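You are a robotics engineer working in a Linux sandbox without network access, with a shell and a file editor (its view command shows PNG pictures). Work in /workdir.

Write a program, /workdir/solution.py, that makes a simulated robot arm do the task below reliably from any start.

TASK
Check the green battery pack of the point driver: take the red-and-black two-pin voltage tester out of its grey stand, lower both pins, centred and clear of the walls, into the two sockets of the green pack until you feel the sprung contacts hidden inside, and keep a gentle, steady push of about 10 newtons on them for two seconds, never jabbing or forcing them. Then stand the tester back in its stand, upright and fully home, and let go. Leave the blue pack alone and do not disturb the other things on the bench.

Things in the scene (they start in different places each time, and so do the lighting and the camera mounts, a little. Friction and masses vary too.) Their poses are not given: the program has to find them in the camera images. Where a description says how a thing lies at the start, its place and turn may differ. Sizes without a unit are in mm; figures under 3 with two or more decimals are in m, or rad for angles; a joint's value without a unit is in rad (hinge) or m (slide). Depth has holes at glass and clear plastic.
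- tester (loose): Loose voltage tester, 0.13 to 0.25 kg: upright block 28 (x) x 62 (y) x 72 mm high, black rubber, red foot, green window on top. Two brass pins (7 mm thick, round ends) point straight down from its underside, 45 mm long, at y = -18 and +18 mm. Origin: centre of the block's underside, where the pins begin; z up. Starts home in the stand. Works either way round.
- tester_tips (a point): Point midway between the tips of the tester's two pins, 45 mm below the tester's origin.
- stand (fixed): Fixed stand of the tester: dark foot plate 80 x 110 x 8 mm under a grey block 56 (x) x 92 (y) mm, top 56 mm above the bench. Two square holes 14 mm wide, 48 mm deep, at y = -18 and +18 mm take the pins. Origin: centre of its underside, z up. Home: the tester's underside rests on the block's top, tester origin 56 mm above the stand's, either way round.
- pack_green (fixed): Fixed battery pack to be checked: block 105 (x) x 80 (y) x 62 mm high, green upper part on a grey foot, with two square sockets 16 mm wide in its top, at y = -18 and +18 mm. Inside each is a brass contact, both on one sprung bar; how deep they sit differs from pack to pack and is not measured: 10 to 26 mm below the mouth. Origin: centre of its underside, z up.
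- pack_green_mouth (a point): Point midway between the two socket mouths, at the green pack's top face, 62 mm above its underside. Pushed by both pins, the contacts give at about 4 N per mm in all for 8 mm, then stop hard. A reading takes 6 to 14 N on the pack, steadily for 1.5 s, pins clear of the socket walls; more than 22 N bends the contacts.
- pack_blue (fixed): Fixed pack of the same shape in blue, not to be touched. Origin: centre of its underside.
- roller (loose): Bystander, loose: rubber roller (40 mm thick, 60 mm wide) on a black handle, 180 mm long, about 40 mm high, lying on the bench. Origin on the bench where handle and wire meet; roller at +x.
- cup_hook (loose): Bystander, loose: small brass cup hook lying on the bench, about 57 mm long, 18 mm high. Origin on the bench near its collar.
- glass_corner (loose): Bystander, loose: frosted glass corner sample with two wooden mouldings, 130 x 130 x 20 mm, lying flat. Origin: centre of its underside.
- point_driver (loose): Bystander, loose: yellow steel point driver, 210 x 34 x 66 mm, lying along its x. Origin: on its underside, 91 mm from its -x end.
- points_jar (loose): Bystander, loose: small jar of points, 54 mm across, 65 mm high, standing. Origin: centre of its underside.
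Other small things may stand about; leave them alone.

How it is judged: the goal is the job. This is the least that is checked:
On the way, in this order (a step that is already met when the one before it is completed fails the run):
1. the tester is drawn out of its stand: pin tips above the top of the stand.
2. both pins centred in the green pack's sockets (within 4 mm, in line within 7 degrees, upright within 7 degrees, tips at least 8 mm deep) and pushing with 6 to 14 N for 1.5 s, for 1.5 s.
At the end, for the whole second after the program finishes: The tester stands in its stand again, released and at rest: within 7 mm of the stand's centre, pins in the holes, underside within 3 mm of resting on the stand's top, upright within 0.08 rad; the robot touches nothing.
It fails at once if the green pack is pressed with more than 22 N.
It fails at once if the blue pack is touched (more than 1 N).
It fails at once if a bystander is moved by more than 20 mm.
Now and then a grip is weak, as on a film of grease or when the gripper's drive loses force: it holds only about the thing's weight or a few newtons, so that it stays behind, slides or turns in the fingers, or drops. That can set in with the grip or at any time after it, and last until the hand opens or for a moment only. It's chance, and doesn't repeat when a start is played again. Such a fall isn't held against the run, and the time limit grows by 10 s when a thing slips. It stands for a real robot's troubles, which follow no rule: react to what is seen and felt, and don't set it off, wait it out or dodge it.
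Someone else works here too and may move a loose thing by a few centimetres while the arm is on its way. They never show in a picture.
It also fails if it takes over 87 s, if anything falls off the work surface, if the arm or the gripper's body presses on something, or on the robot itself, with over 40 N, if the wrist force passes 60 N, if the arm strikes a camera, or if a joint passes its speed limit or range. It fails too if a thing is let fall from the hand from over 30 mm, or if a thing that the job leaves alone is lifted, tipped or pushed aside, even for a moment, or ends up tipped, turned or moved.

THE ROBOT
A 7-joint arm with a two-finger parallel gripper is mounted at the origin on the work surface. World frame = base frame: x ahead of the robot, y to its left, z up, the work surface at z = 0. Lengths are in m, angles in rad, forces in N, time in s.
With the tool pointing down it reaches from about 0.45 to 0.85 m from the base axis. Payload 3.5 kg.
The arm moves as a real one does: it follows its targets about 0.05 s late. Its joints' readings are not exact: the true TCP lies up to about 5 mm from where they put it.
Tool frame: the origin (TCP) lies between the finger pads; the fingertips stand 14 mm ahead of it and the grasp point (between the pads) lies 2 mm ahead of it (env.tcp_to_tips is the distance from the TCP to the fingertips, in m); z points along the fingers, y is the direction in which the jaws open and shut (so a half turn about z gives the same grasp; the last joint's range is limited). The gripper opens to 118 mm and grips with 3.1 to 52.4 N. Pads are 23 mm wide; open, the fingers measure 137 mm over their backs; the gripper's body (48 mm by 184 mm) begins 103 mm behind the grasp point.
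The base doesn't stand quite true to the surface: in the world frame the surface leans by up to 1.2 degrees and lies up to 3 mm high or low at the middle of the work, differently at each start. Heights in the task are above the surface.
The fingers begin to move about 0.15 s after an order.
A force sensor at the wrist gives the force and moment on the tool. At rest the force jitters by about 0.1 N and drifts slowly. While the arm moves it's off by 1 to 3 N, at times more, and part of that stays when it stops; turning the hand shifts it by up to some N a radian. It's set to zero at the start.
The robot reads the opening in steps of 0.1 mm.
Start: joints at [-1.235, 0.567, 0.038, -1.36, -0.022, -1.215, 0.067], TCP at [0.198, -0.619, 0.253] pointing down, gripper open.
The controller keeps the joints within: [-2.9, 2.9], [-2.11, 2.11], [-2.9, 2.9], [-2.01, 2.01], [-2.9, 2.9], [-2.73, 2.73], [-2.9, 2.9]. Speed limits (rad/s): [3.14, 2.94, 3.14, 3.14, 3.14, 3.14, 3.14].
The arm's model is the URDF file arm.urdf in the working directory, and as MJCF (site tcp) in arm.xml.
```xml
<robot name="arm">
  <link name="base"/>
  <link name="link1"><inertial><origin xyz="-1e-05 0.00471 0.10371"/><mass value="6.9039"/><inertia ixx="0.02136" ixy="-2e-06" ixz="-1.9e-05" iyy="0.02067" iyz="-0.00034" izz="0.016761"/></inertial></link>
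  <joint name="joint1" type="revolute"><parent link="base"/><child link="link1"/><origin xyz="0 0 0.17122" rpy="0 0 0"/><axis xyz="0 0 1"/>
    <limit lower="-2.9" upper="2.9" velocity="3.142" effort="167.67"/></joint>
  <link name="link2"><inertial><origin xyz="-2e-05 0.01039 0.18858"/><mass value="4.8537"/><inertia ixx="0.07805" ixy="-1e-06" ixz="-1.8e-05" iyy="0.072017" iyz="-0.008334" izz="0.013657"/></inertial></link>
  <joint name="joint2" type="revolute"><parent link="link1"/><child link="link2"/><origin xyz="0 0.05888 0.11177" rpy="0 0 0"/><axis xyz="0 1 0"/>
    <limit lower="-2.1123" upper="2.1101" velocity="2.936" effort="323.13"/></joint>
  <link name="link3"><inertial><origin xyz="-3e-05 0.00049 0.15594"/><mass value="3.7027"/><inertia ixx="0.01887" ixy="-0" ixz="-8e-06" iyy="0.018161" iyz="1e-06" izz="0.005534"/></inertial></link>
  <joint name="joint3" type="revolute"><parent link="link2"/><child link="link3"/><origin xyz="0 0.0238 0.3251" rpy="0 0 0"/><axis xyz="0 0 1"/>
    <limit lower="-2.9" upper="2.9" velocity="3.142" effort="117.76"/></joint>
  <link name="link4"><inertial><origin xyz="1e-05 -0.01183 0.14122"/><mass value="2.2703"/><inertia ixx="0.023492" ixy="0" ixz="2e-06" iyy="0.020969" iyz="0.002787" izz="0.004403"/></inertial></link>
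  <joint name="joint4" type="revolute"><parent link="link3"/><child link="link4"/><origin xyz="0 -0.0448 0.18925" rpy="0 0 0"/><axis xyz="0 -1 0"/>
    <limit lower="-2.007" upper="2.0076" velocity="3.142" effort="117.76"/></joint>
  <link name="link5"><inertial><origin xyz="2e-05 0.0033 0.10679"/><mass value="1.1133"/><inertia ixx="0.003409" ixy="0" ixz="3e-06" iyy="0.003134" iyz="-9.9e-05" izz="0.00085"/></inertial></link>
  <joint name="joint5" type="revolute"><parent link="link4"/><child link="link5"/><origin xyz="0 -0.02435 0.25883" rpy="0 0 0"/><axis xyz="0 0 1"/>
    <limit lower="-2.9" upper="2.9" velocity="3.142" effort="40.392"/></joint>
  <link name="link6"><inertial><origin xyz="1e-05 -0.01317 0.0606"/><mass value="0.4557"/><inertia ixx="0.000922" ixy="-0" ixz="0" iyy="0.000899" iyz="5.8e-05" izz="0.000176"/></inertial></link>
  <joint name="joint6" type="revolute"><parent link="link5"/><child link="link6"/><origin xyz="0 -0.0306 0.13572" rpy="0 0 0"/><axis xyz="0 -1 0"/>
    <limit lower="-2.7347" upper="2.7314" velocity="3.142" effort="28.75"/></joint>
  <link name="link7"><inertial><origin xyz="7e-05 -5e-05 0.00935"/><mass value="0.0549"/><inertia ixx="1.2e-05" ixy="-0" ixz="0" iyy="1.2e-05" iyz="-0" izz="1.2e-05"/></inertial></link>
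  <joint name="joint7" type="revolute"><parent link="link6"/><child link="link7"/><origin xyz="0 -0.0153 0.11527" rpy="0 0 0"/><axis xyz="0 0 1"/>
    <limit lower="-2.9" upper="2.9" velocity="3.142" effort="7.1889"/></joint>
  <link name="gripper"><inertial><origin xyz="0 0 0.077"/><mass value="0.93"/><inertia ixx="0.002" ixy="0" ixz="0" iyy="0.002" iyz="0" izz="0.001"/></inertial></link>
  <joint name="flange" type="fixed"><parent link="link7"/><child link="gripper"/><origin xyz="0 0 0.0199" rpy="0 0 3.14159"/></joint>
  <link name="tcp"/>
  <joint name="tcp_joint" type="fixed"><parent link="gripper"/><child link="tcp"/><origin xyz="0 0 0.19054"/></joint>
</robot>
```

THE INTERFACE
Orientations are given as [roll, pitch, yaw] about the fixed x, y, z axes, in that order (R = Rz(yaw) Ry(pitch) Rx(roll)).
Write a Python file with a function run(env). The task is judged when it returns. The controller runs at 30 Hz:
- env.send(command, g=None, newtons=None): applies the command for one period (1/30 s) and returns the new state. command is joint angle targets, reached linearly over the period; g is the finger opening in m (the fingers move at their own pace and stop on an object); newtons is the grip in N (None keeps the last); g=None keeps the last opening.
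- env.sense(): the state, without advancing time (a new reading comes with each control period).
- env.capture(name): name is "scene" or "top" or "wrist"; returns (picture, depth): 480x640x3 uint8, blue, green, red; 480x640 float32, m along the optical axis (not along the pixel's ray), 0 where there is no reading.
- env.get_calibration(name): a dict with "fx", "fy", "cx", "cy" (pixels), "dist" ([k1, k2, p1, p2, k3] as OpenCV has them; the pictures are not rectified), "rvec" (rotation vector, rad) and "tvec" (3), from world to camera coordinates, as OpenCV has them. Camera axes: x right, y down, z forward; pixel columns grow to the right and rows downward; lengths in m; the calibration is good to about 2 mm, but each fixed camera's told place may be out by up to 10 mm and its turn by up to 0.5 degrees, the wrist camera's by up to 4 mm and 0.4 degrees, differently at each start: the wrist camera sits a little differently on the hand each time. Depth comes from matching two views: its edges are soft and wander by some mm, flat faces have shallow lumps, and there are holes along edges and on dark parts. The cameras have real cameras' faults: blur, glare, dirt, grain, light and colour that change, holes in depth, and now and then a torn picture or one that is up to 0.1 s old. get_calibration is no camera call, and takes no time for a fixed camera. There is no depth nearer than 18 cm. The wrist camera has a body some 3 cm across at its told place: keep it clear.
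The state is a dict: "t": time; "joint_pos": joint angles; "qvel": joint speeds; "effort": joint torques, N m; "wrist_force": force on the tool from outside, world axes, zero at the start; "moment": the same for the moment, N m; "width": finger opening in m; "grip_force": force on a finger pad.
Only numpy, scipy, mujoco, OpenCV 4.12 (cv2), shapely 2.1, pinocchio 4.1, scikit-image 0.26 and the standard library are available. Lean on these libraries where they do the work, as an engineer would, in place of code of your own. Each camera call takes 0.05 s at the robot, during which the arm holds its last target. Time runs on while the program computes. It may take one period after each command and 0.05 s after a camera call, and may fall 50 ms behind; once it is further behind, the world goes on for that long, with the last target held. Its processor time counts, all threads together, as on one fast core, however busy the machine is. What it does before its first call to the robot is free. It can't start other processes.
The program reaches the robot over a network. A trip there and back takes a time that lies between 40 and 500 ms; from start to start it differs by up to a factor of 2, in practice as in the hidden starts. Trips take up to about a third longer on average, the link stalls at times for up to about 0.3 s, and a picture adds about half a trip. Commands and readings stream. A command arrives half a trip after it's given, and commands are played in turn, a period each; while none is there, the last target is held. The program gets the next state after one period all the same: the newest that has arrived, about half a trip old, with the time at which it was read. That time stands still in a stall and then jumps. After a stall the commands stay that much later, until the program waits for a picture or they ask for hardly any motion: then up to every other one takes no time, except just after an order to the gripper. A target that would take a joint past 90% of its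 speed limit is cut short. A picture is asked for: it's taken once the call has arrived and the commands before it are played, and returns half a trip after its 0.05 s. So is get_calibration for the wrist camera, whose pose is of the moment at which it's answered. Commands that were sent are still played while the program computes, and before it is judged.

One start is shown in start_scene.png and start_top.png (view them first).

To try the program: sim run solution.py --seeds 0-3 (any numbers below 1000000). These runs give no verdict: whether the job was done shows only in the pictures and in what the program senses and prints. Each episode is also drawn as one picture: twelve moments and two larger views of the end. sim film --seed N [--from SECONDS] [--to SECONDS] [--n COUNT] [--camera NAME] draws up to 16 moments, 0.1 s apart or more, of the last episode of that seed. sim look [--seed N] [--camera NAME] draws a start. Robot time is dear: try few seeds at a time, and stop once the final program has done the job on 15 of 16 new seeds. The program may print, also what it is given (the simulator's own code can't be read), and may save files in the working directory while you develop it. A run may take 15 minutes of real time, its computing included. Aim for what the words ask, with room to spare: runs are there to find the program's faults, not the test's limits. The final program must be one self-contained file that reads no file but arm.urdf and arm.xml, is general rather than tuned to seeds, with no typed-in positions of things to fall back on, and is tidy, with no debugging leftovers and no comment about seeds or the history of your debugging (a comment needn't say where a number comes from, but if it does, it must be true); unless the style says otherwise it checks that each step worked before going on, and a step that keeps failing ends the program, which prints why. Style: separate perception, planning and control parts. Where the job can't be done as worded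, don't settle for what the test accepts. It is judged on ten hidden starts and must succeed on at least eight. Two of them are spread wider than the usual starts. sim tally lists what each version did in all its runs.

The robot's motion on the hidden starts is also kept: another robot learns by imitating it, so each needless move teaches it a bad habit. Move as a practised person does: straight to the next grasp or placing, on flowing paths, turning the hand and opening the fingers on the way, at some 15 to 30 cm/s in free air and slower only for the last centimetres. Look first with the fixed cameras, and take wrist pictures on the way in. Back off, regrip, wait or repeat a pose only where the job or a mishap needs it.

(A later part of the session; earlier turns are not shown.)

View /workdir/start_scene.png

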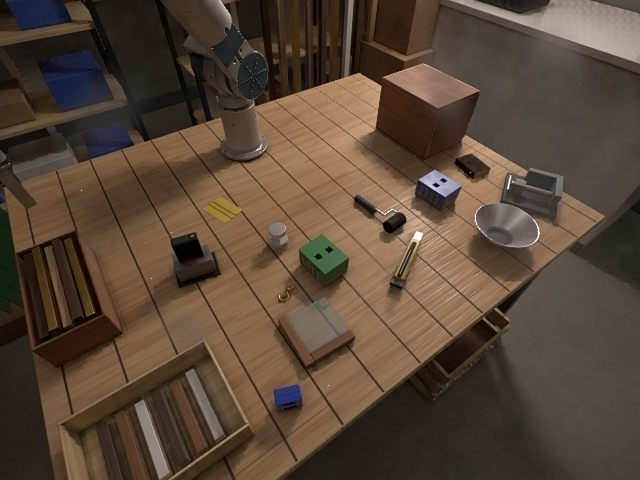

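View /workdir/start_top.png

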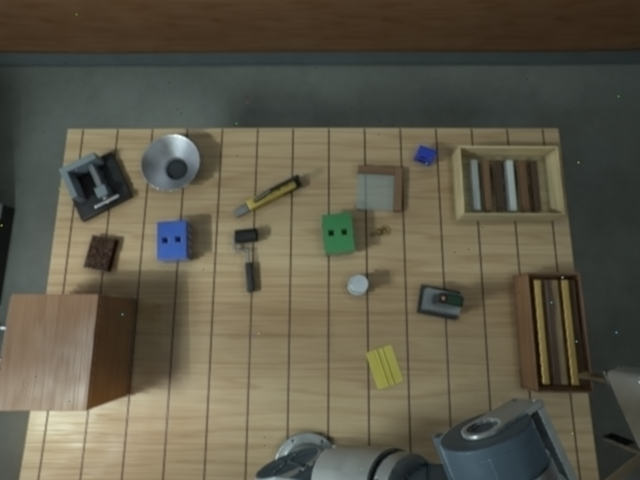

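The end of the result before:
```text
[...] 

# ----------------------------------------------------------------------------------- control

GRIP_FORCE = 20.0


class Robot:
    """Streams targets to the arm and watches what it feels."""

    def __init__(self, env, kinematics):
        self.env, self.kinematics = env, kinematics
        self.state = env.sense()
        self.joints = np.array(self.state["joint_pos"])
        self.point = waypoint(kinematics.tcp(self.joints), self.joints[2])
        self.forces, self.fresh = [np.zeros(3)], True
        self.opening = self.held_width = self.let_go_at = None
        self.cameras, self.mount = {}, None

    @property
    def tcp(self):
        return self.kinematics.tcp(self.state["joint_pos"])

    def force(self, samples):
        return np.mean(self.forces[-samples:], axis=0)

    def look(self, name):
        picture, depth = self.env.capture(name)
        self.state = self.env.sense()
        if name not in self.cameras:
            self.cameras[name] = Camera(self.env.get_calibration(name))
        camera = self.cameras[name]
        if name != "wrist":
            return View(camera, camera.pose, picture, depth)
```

```bash
cd /workdir; md5sum solution.py; sim run solution.py --seeds 100-107 | tee f1.txt
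```

```text
b380230e41444bf553f3ccb9490b968a  solution.py
seed 100: ran (24.3 s, 0.32 s of it while the program computed)
  peaks (forces smoothed over 0.04 s; joint_speed as a share of its limit): {'wrist_N': 8.99, 'joint_speed': 0.26}
  printed:
    contacts felt 19 mm down
    pushed for 2 s with 9.3 to 10.0 N
    done: the reading is taken and the tester is home
seed 101: ran (22.5 s, 0.42 s of it while the program computed)
  peaks (forces smoothed over 0.04 s; joint_speed as a share of its limit): {'wrist_N': 10.69, 'joint_speed': 0.2}
  printed:
    contacts felt 22 mm down
    pushed for 2 s with 9.6 to 10.7 N
    done: the reading is taken and the tester is home
seed 102: ran (26.67 s, 0.8 s of it while the program computed)
  peaks (forces smoothed over 0.04 s; joint_speed as a share of its limit): {'wrist_N': 12.12, 'joint_speed': 0.23}
  printed:
    contacts felt 24 mm down
    the tester slides in the fingers; gripping anew
    pushed for 2 s with 9.1 to 9.9 N
    done: the reading is taken and the tester is home
seed 103: ran (23.97 s, 0.27 s of it while the program computed)
  peaks (forces smoothed over 0.04 s; joint_speed as a share of its limit): {'wrist_N': 10.48, 'joint_speed': 0.2}
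  printed:
    contacts felt 27 mm down
    pushed for 2 s with 9.7 to 10.8 N
    done: the reading is taken and the tester is home
seed 104: ran (21.11 s, 0.41 s of it while the program computed)
  peaks (forces smoothed over 0.04 s; joint_speed as a share of its limit): {'wrist_N': 10.59, 'joint_speed': 0.28}
  printed:
    contacts felt 14 mm down
    pushed for 2 s with 9.3 to 10.0 N
    done: the reading is taken and the tester is home
seed 105: ran (21.71 s, 0.27 s of it while the program computed)
  peaks (forces smoothed over 0.04 s; joint_speed as a share of its limit): {'wrist_N': 10.96, 'joint_speed': 0.21}
  printed:
    contacts felt 19 mm down
    pushed for 2 s with 9.2 to 10.5 N
    done: the reading is taken and the tester is home
seed 106: ran (23.37 s, 0.33 s of it while the program computed)
  peaks (forces smoothed over 0.04 s; joint_speed as a share of its limit): {'wrist_N': 13.8, 'joint_speed': 0.21}
  printed:
    contacts felt 19 mm down
    pushed for 2 s with 9.4 to 10.8 N
    done: the reading is taken and the tester is home
seed 107: ran (26.23 s, 0.36 s of it while the program computed)
  peaks (forces smoothed over 0.04 s; joint_speed as a share of its limit): {'wrist_N': 9.09, 'joint_speed': 0.25}
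  printed:
    contacts felt 21 mm down
    the tester slides in the fingers; gripping anew
    pushed for 2 s with 9.0 to 10.0 N
    done: the reading is taken and the tester is home
seed 100 drawn, picture: /workdir/pics/film_57_100.png
seed 101 drawn, picture: /workdir/pics/film_57_101.png
seed 102 drawn, picture: /workdir/pics/film_57_102.png
seed 103 drawn, picture: /workdir/pics/film_57_103.png
seed 104 drawn, picture: /workdir/pics/film_57_104.png
seed 105 drawn, picture: /workdir/pics/film_57_105.png
seed 106 drawn, picture: /workdir/pics/film_57_106.png
seed 107 drawn, picture: /workdir/pics/film_57_107.png
8 run
```

```bash
cd /workdir && md5sum solution.py && sim run solution.py --seeds 108-115 > f2.txt 2>&1; cat f2.txt
```

```text
b380230e41444bf553f3ccb9490b968a  solution.py
seed 108: ran (22.59 s, 0.34 s of it while the program computed)
  peaks (forces smoothed over 0.04 s; joint_speed as a share of its limit): {'wrist_N': 10.0, 'joint_speed': 0.37}
  printed:
    contacts felt 23 mm down
    pushed for 2 s with 9.4 to 12.0 N
    done: the reading is taken and the tester is home
seed 109: ran (24.72 s, 0.37 s of it while the program computed)
  peaks (forces smoothed over 0.04 s; joint_speed as a share of its limit): {'wrist_N': 13.37, 'joint_speed': 0.22}
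  printed:
    contacts felt 20 mm down
    pushed for 2 s with 9.6 to 11.5 N
    done: the reading is taken and the tester is home
seed 110: ran (23.41 s, 0.28 s of it while the program computed)
  peaks (forces smoothed over 0.04 s; joint_speed as a share of its limit): {'wrist_N': 7.81, 'joint_speed': 0.2}
  printed:
    contacts felt 16 mm down
    pushed for 2 s with 9.4 to 10.2 N
    done: the reading is taken and the tester is home
seed 111: ran (26.61 s, 0.48 s of it while the program computed)
  peaks (forces smoothed over 0.04 s; joint_speed as a share of its limit): {'wrist_N': 8.32, 'joint_speed': 0.22}
  printed:
    the tester slipped out of the fingers
    contacts felt 15 mm down
    pushed for 2 s with 9.3 to 10.0 N
    done: the reading is taken and the tester is home
seed 112: ran (23.1 s, 0.17 s of it while the program computed)
  peaks (forces smoothed over 0.04 s; joint_speed as a share of its limit): {'wrist_N': 13.3, 'joint_speed': 0.29}
  printed:
    contacts felt 25 mm down
    pushed for 2 s with 9.2 to 10.2 N
    done: the reading is taken and the tester is home
seed 113: ran (21.22 s, 0.36 s of it while the program computed)
  peaks (forces smoothed over 0.04 s; joint_speed as a share of its limit): {'wrist_N': 13.99, 'joint_speed': 0.26}
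  printed:
    contacts felt 14 mm down
    pushed for 2 s with 9.3 to 10.2 N
    done: the reading is taken and the tester is home
seed 114: ran (22.97 s, 0.34 s of it while the program computed)
  peaks (forces smoothed over 0.04 s; joint_speed as a share of its limit): {'wrist_N': 11.36, 'joint_speed': 0.19}
  printed:
    contacts felt 12 mm down
    the tester slides in the fingers; gripping anew
    pushed for 2 s with 9.0 to 9.5 N
    done: the reading is taken and the tester is home
seed 115: ran (20.52 s, 0.31 s of it while the program computed)
  peaks (forces smoothed over 0.04 s; joint_speed as a share of its limit): {'wrist_N': 9.27, 'joint_speed': 0.24}
  printed:
    contacts felt 12 mm down
    pushed for 2 s with 8.9 to 9.5 N
    done: the reading is taken and the tester is home
seed 108 drawn, picture: /workdir/pics/film_65_108.png
seed 109 drawn, picture: /workdir/pics/film_65_109.png
seed 110 drawn, picture: /workdir/pics/film_65_110.png
seed 111 drawn, picture: /workdir/pics/film_65_111.png
seed 112 drawn, picture: /workdir/pics/film_65_112.png
seed 113 drawn, picture: /workdir/pics/film_65_113.png
seed 114 drawn, picture: /workdir/pics/film_65_114.png
seed 115 drawn, picture: /workdir/pics/film_65_115.png
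8 run
```

View /workdir/pics/film_65_111.png

View /workdir/pics/film_65_114.png

View /workdir/pics/film_57_102.png

```bash
cd /workdir && sim tally | tail -60; cat f1.txt | head -60
```

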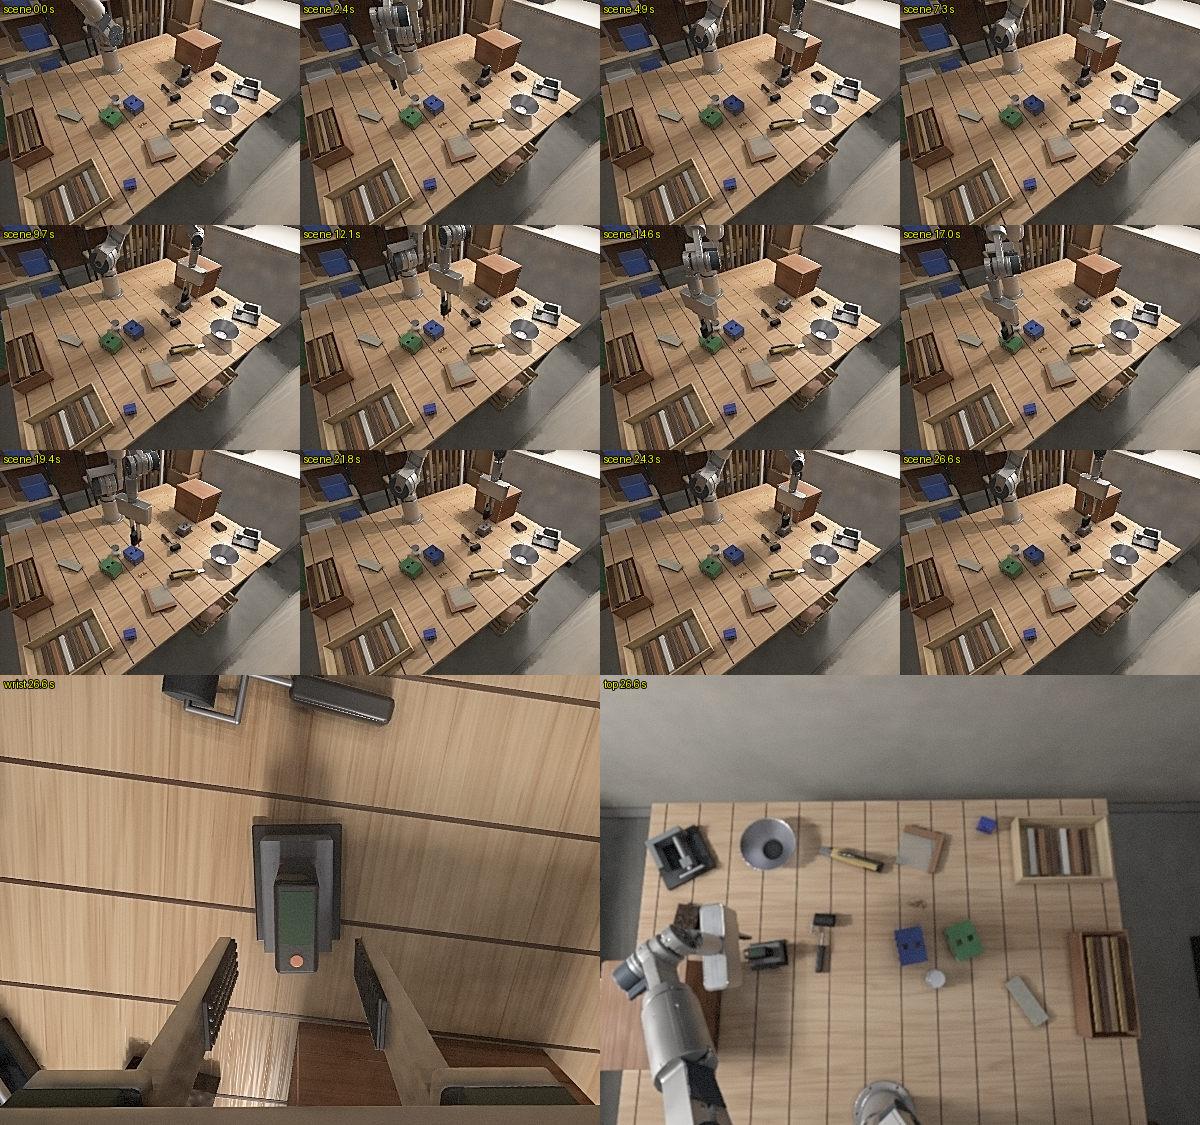

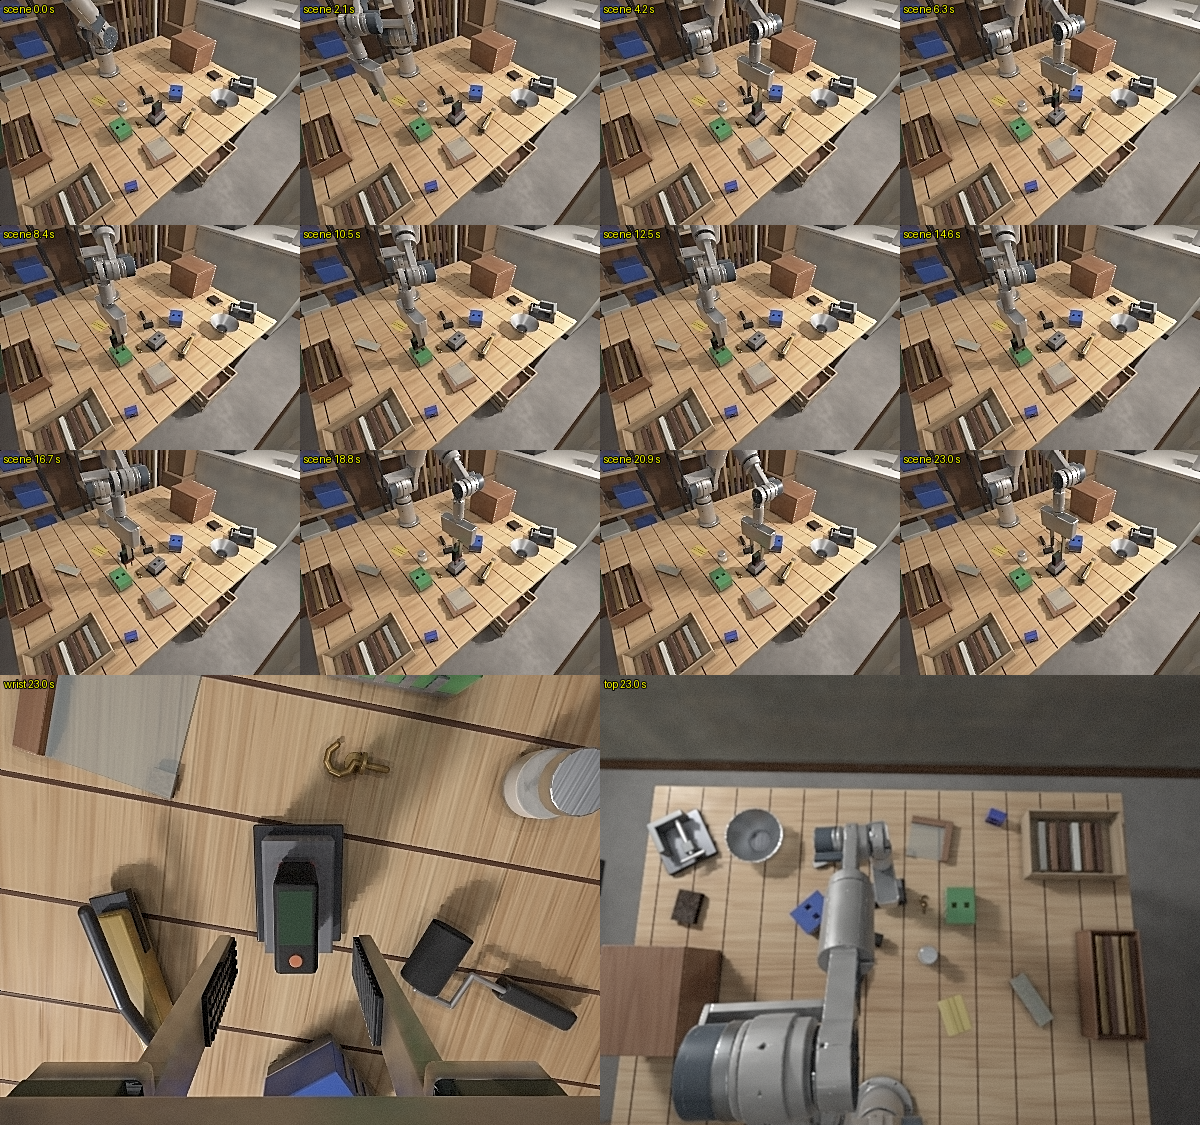

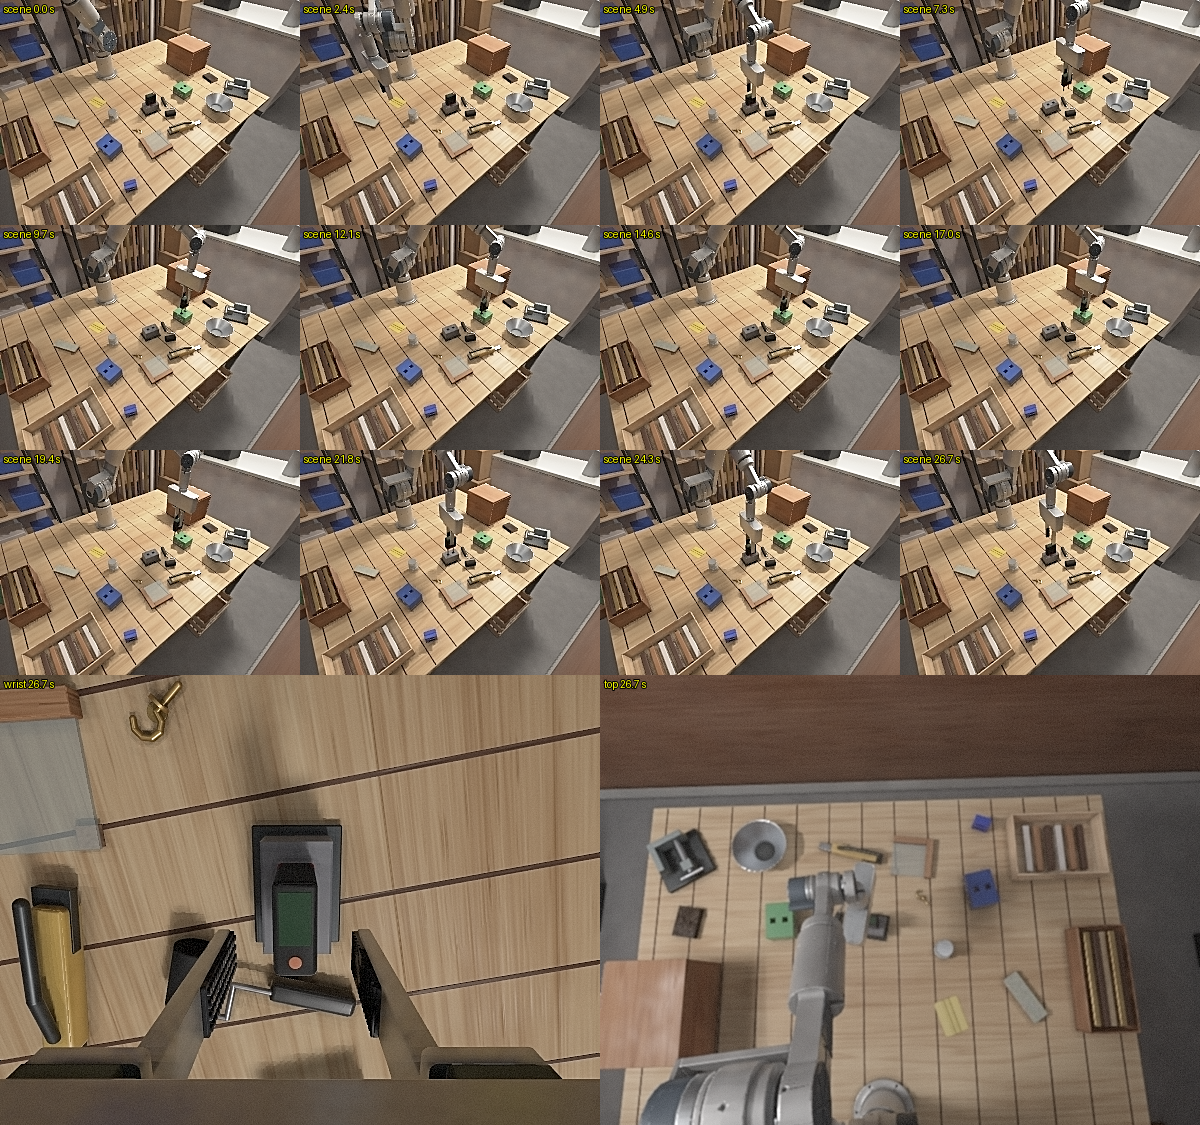

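```text
versions 1-8: 26 runs
version 9, injD.py: 1 runs, on seeds 9; peak wrist force 48 N, highest fall 0 mm, largest shift of a thing to be left alone 0 mm
version 10, injA.py: 2 runs, on seeds 5-6; peak wrist force 9 N, highest fall 86 mm, largest shift of a thing to be left alone 1 mm
version 11, injE.py: 2 runs, on seeds 10-11; peak wrist force 8 N, highest fall 64 mm, largest shift of a thing to be left alone 0 mm
version 12, injB.py: 1 runs, on seeds 7; peak wrist force 9 N, highest fall 0 mm, largest shift of a thing to be left alone 0 mm
version 13, injC.py: 1 runs, on seeds 8; peak wrist force 10 N, highest fall 0 mm, largest shift of a thing to be left alone 0 mm
version 14, injD.py: 1 runs, on seeds 9; peak wrist force 12 N, highest fall 0 mm, largest shift of a thing to be left alone 0 mm
version 15, injF.py: 1 runs, on seeds 12; peak wrist force 9 N, highest fall 0 mm, largest shift of a thing to be left alone 0 mm
version 16, dev.py: 8 runs, on seeds 20-27; peak wrist force 15 N, highest fall 0 mm, largest shift of a thing to be left alone 0 mm
version 17, injA.py: 3 runs, on seeds 20-22; peak wrist force 18 N, highest fall 64 mm, largest shift of a thing to be left alone 6 mm
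version 18, injE.py: 1 runs, on seeds 11; peak wrist force 9 N, highest fall 67 mm, largest shift of a thing to be left alone 0 mm
version 19, injD.py: 2 runs, on seeds 9,24; peak wrist force 11 N, highest fall 0 mm, largest shift of a thing to be left alone 0 mm
version 20, solution.py as it stands: 16 runs, on seeds 100-115; peak wrist force 14 N, highest fall 0 mm, largest shift of a thing to be left alone 0 mm
seed 100: ran (24.3 s, 0.32 s of it while the program computed)
  peaks (forces smoothed over 0.04 s; joint_speed as a share of its limit): {'wrist_N': 8.99, 'joint_speed': 0.26}
  printed:
    contacts felt 19 mm down
    pushed for 2 s with 9.3 to 10.0 N
    done: the reading is taken and the tester is home
seed 101: ran (22.5 s, 0.42 s of it while the program computed)
  peaks (forces smoothed over 0.04 s; joint_speed as a share of its limit): {'wrist_N': 10.69, 'joint_speed': 0.2}
  printed:
    contacts felt 22 mm down
    pushed for 2 s with 9.6 to 10.7 N
    done: the reading is taken and the tester is home
seed 102: ran (26.67 s, 0.8 s of it while the program computed)
  peaks (forces smoothed over 0.04 s; joint_speed as a share of its limit): {'wrist_N': 12.12, 'joint_speed': 0.23}
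  printed:
    contacts felt 24 mm down
    the tester slides in the fingers; gripping anew
    pushed for 2 s with 9.1 to 9.9 N
    done: the reading is taken and the tester is home
seed 103: ran (23.97 s, 0.27 s of it while the program computed)
  peaks (forces smoothed over 0.04 s; joint_speed as a share of its limit): {'wrist_N': 10.48, 'joint_speed': 0.2}
  printed:
    contacts felt 27 mm down
    pushed for 2 s with 9.7 to 10.8 N
    done: the reading is taken and the tester is home
seed 104: ran (21.11 s, 0.41 s of it while the program computed)
  peaks (forces smoothed over 0.04 s; joint_speed as a share of its limit): {'wrist_N': 10.59, 'joint_speed': 0.28}
  printed:
    contacts felt 14 mm down
    pushed for 2 s with 9.3 to 10.0 N
    done: the reading is taken and the tester is home
seed 105: ran (21.71 s, 0.27 s of it while the program computed)
  peaks (forces smoothed over 0.04 s; joint_speed as a share of its limit): {'wrist_N': 10.96, 'joint_speed': 0.21}
  printed:
    contacts felt 19 mm down
    pushed for 2 s with 9.2 to 10.5 N
    done: the reading is taken and the tester is home
seed 106: ran (23.37 s, 0.33 s of it while the program computed)
  peaks (forces smoothed over 0.04 s; joint_speed as a share of its limit): {'wrist_N': 13.8, 'joint_speed': 0.21}
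  printed:
    contacts felt 19 mm down
    pushed for 2 s with 9.4 to 10.8 N
    done: the reading is taken and the tester is home
seed 107: ran (26.23 s, 0.36 s of it while the program computed)
  peaks (forces smoothed over 0.04 s; joint_speed as a share of its limit): {'wrist_N': 9.09, 'joint_speed': 0.25}
  printed:
    contacts felt 21 mm down
    the tester slides in the fingers; gripping anew
    pushed for 2 s with 9.0 to 10.0 N
    done: the reading is taken and the tester is home
seed 100 drawn, picture: /workdir/pics/film_57_100.png
seed 101 drawn, picture: /workdir/pics/film_57_101.png
seed 102 drawn, picture: /workdir/pics/film_57_102.png
seed 103 drawn, picture: /workdir/pics/film_57_103.png
seed 104 drawn, picture: /workdir/pics/film_57_104.png
seed 105 drawn, picture: /workdir/pics/film_57_105.png
seed 106 drawn, picture: /workdir/pics/film_57_106.png
seed 107 drawn, picture: /workdir/pics/film_57_107.png
8 run
```

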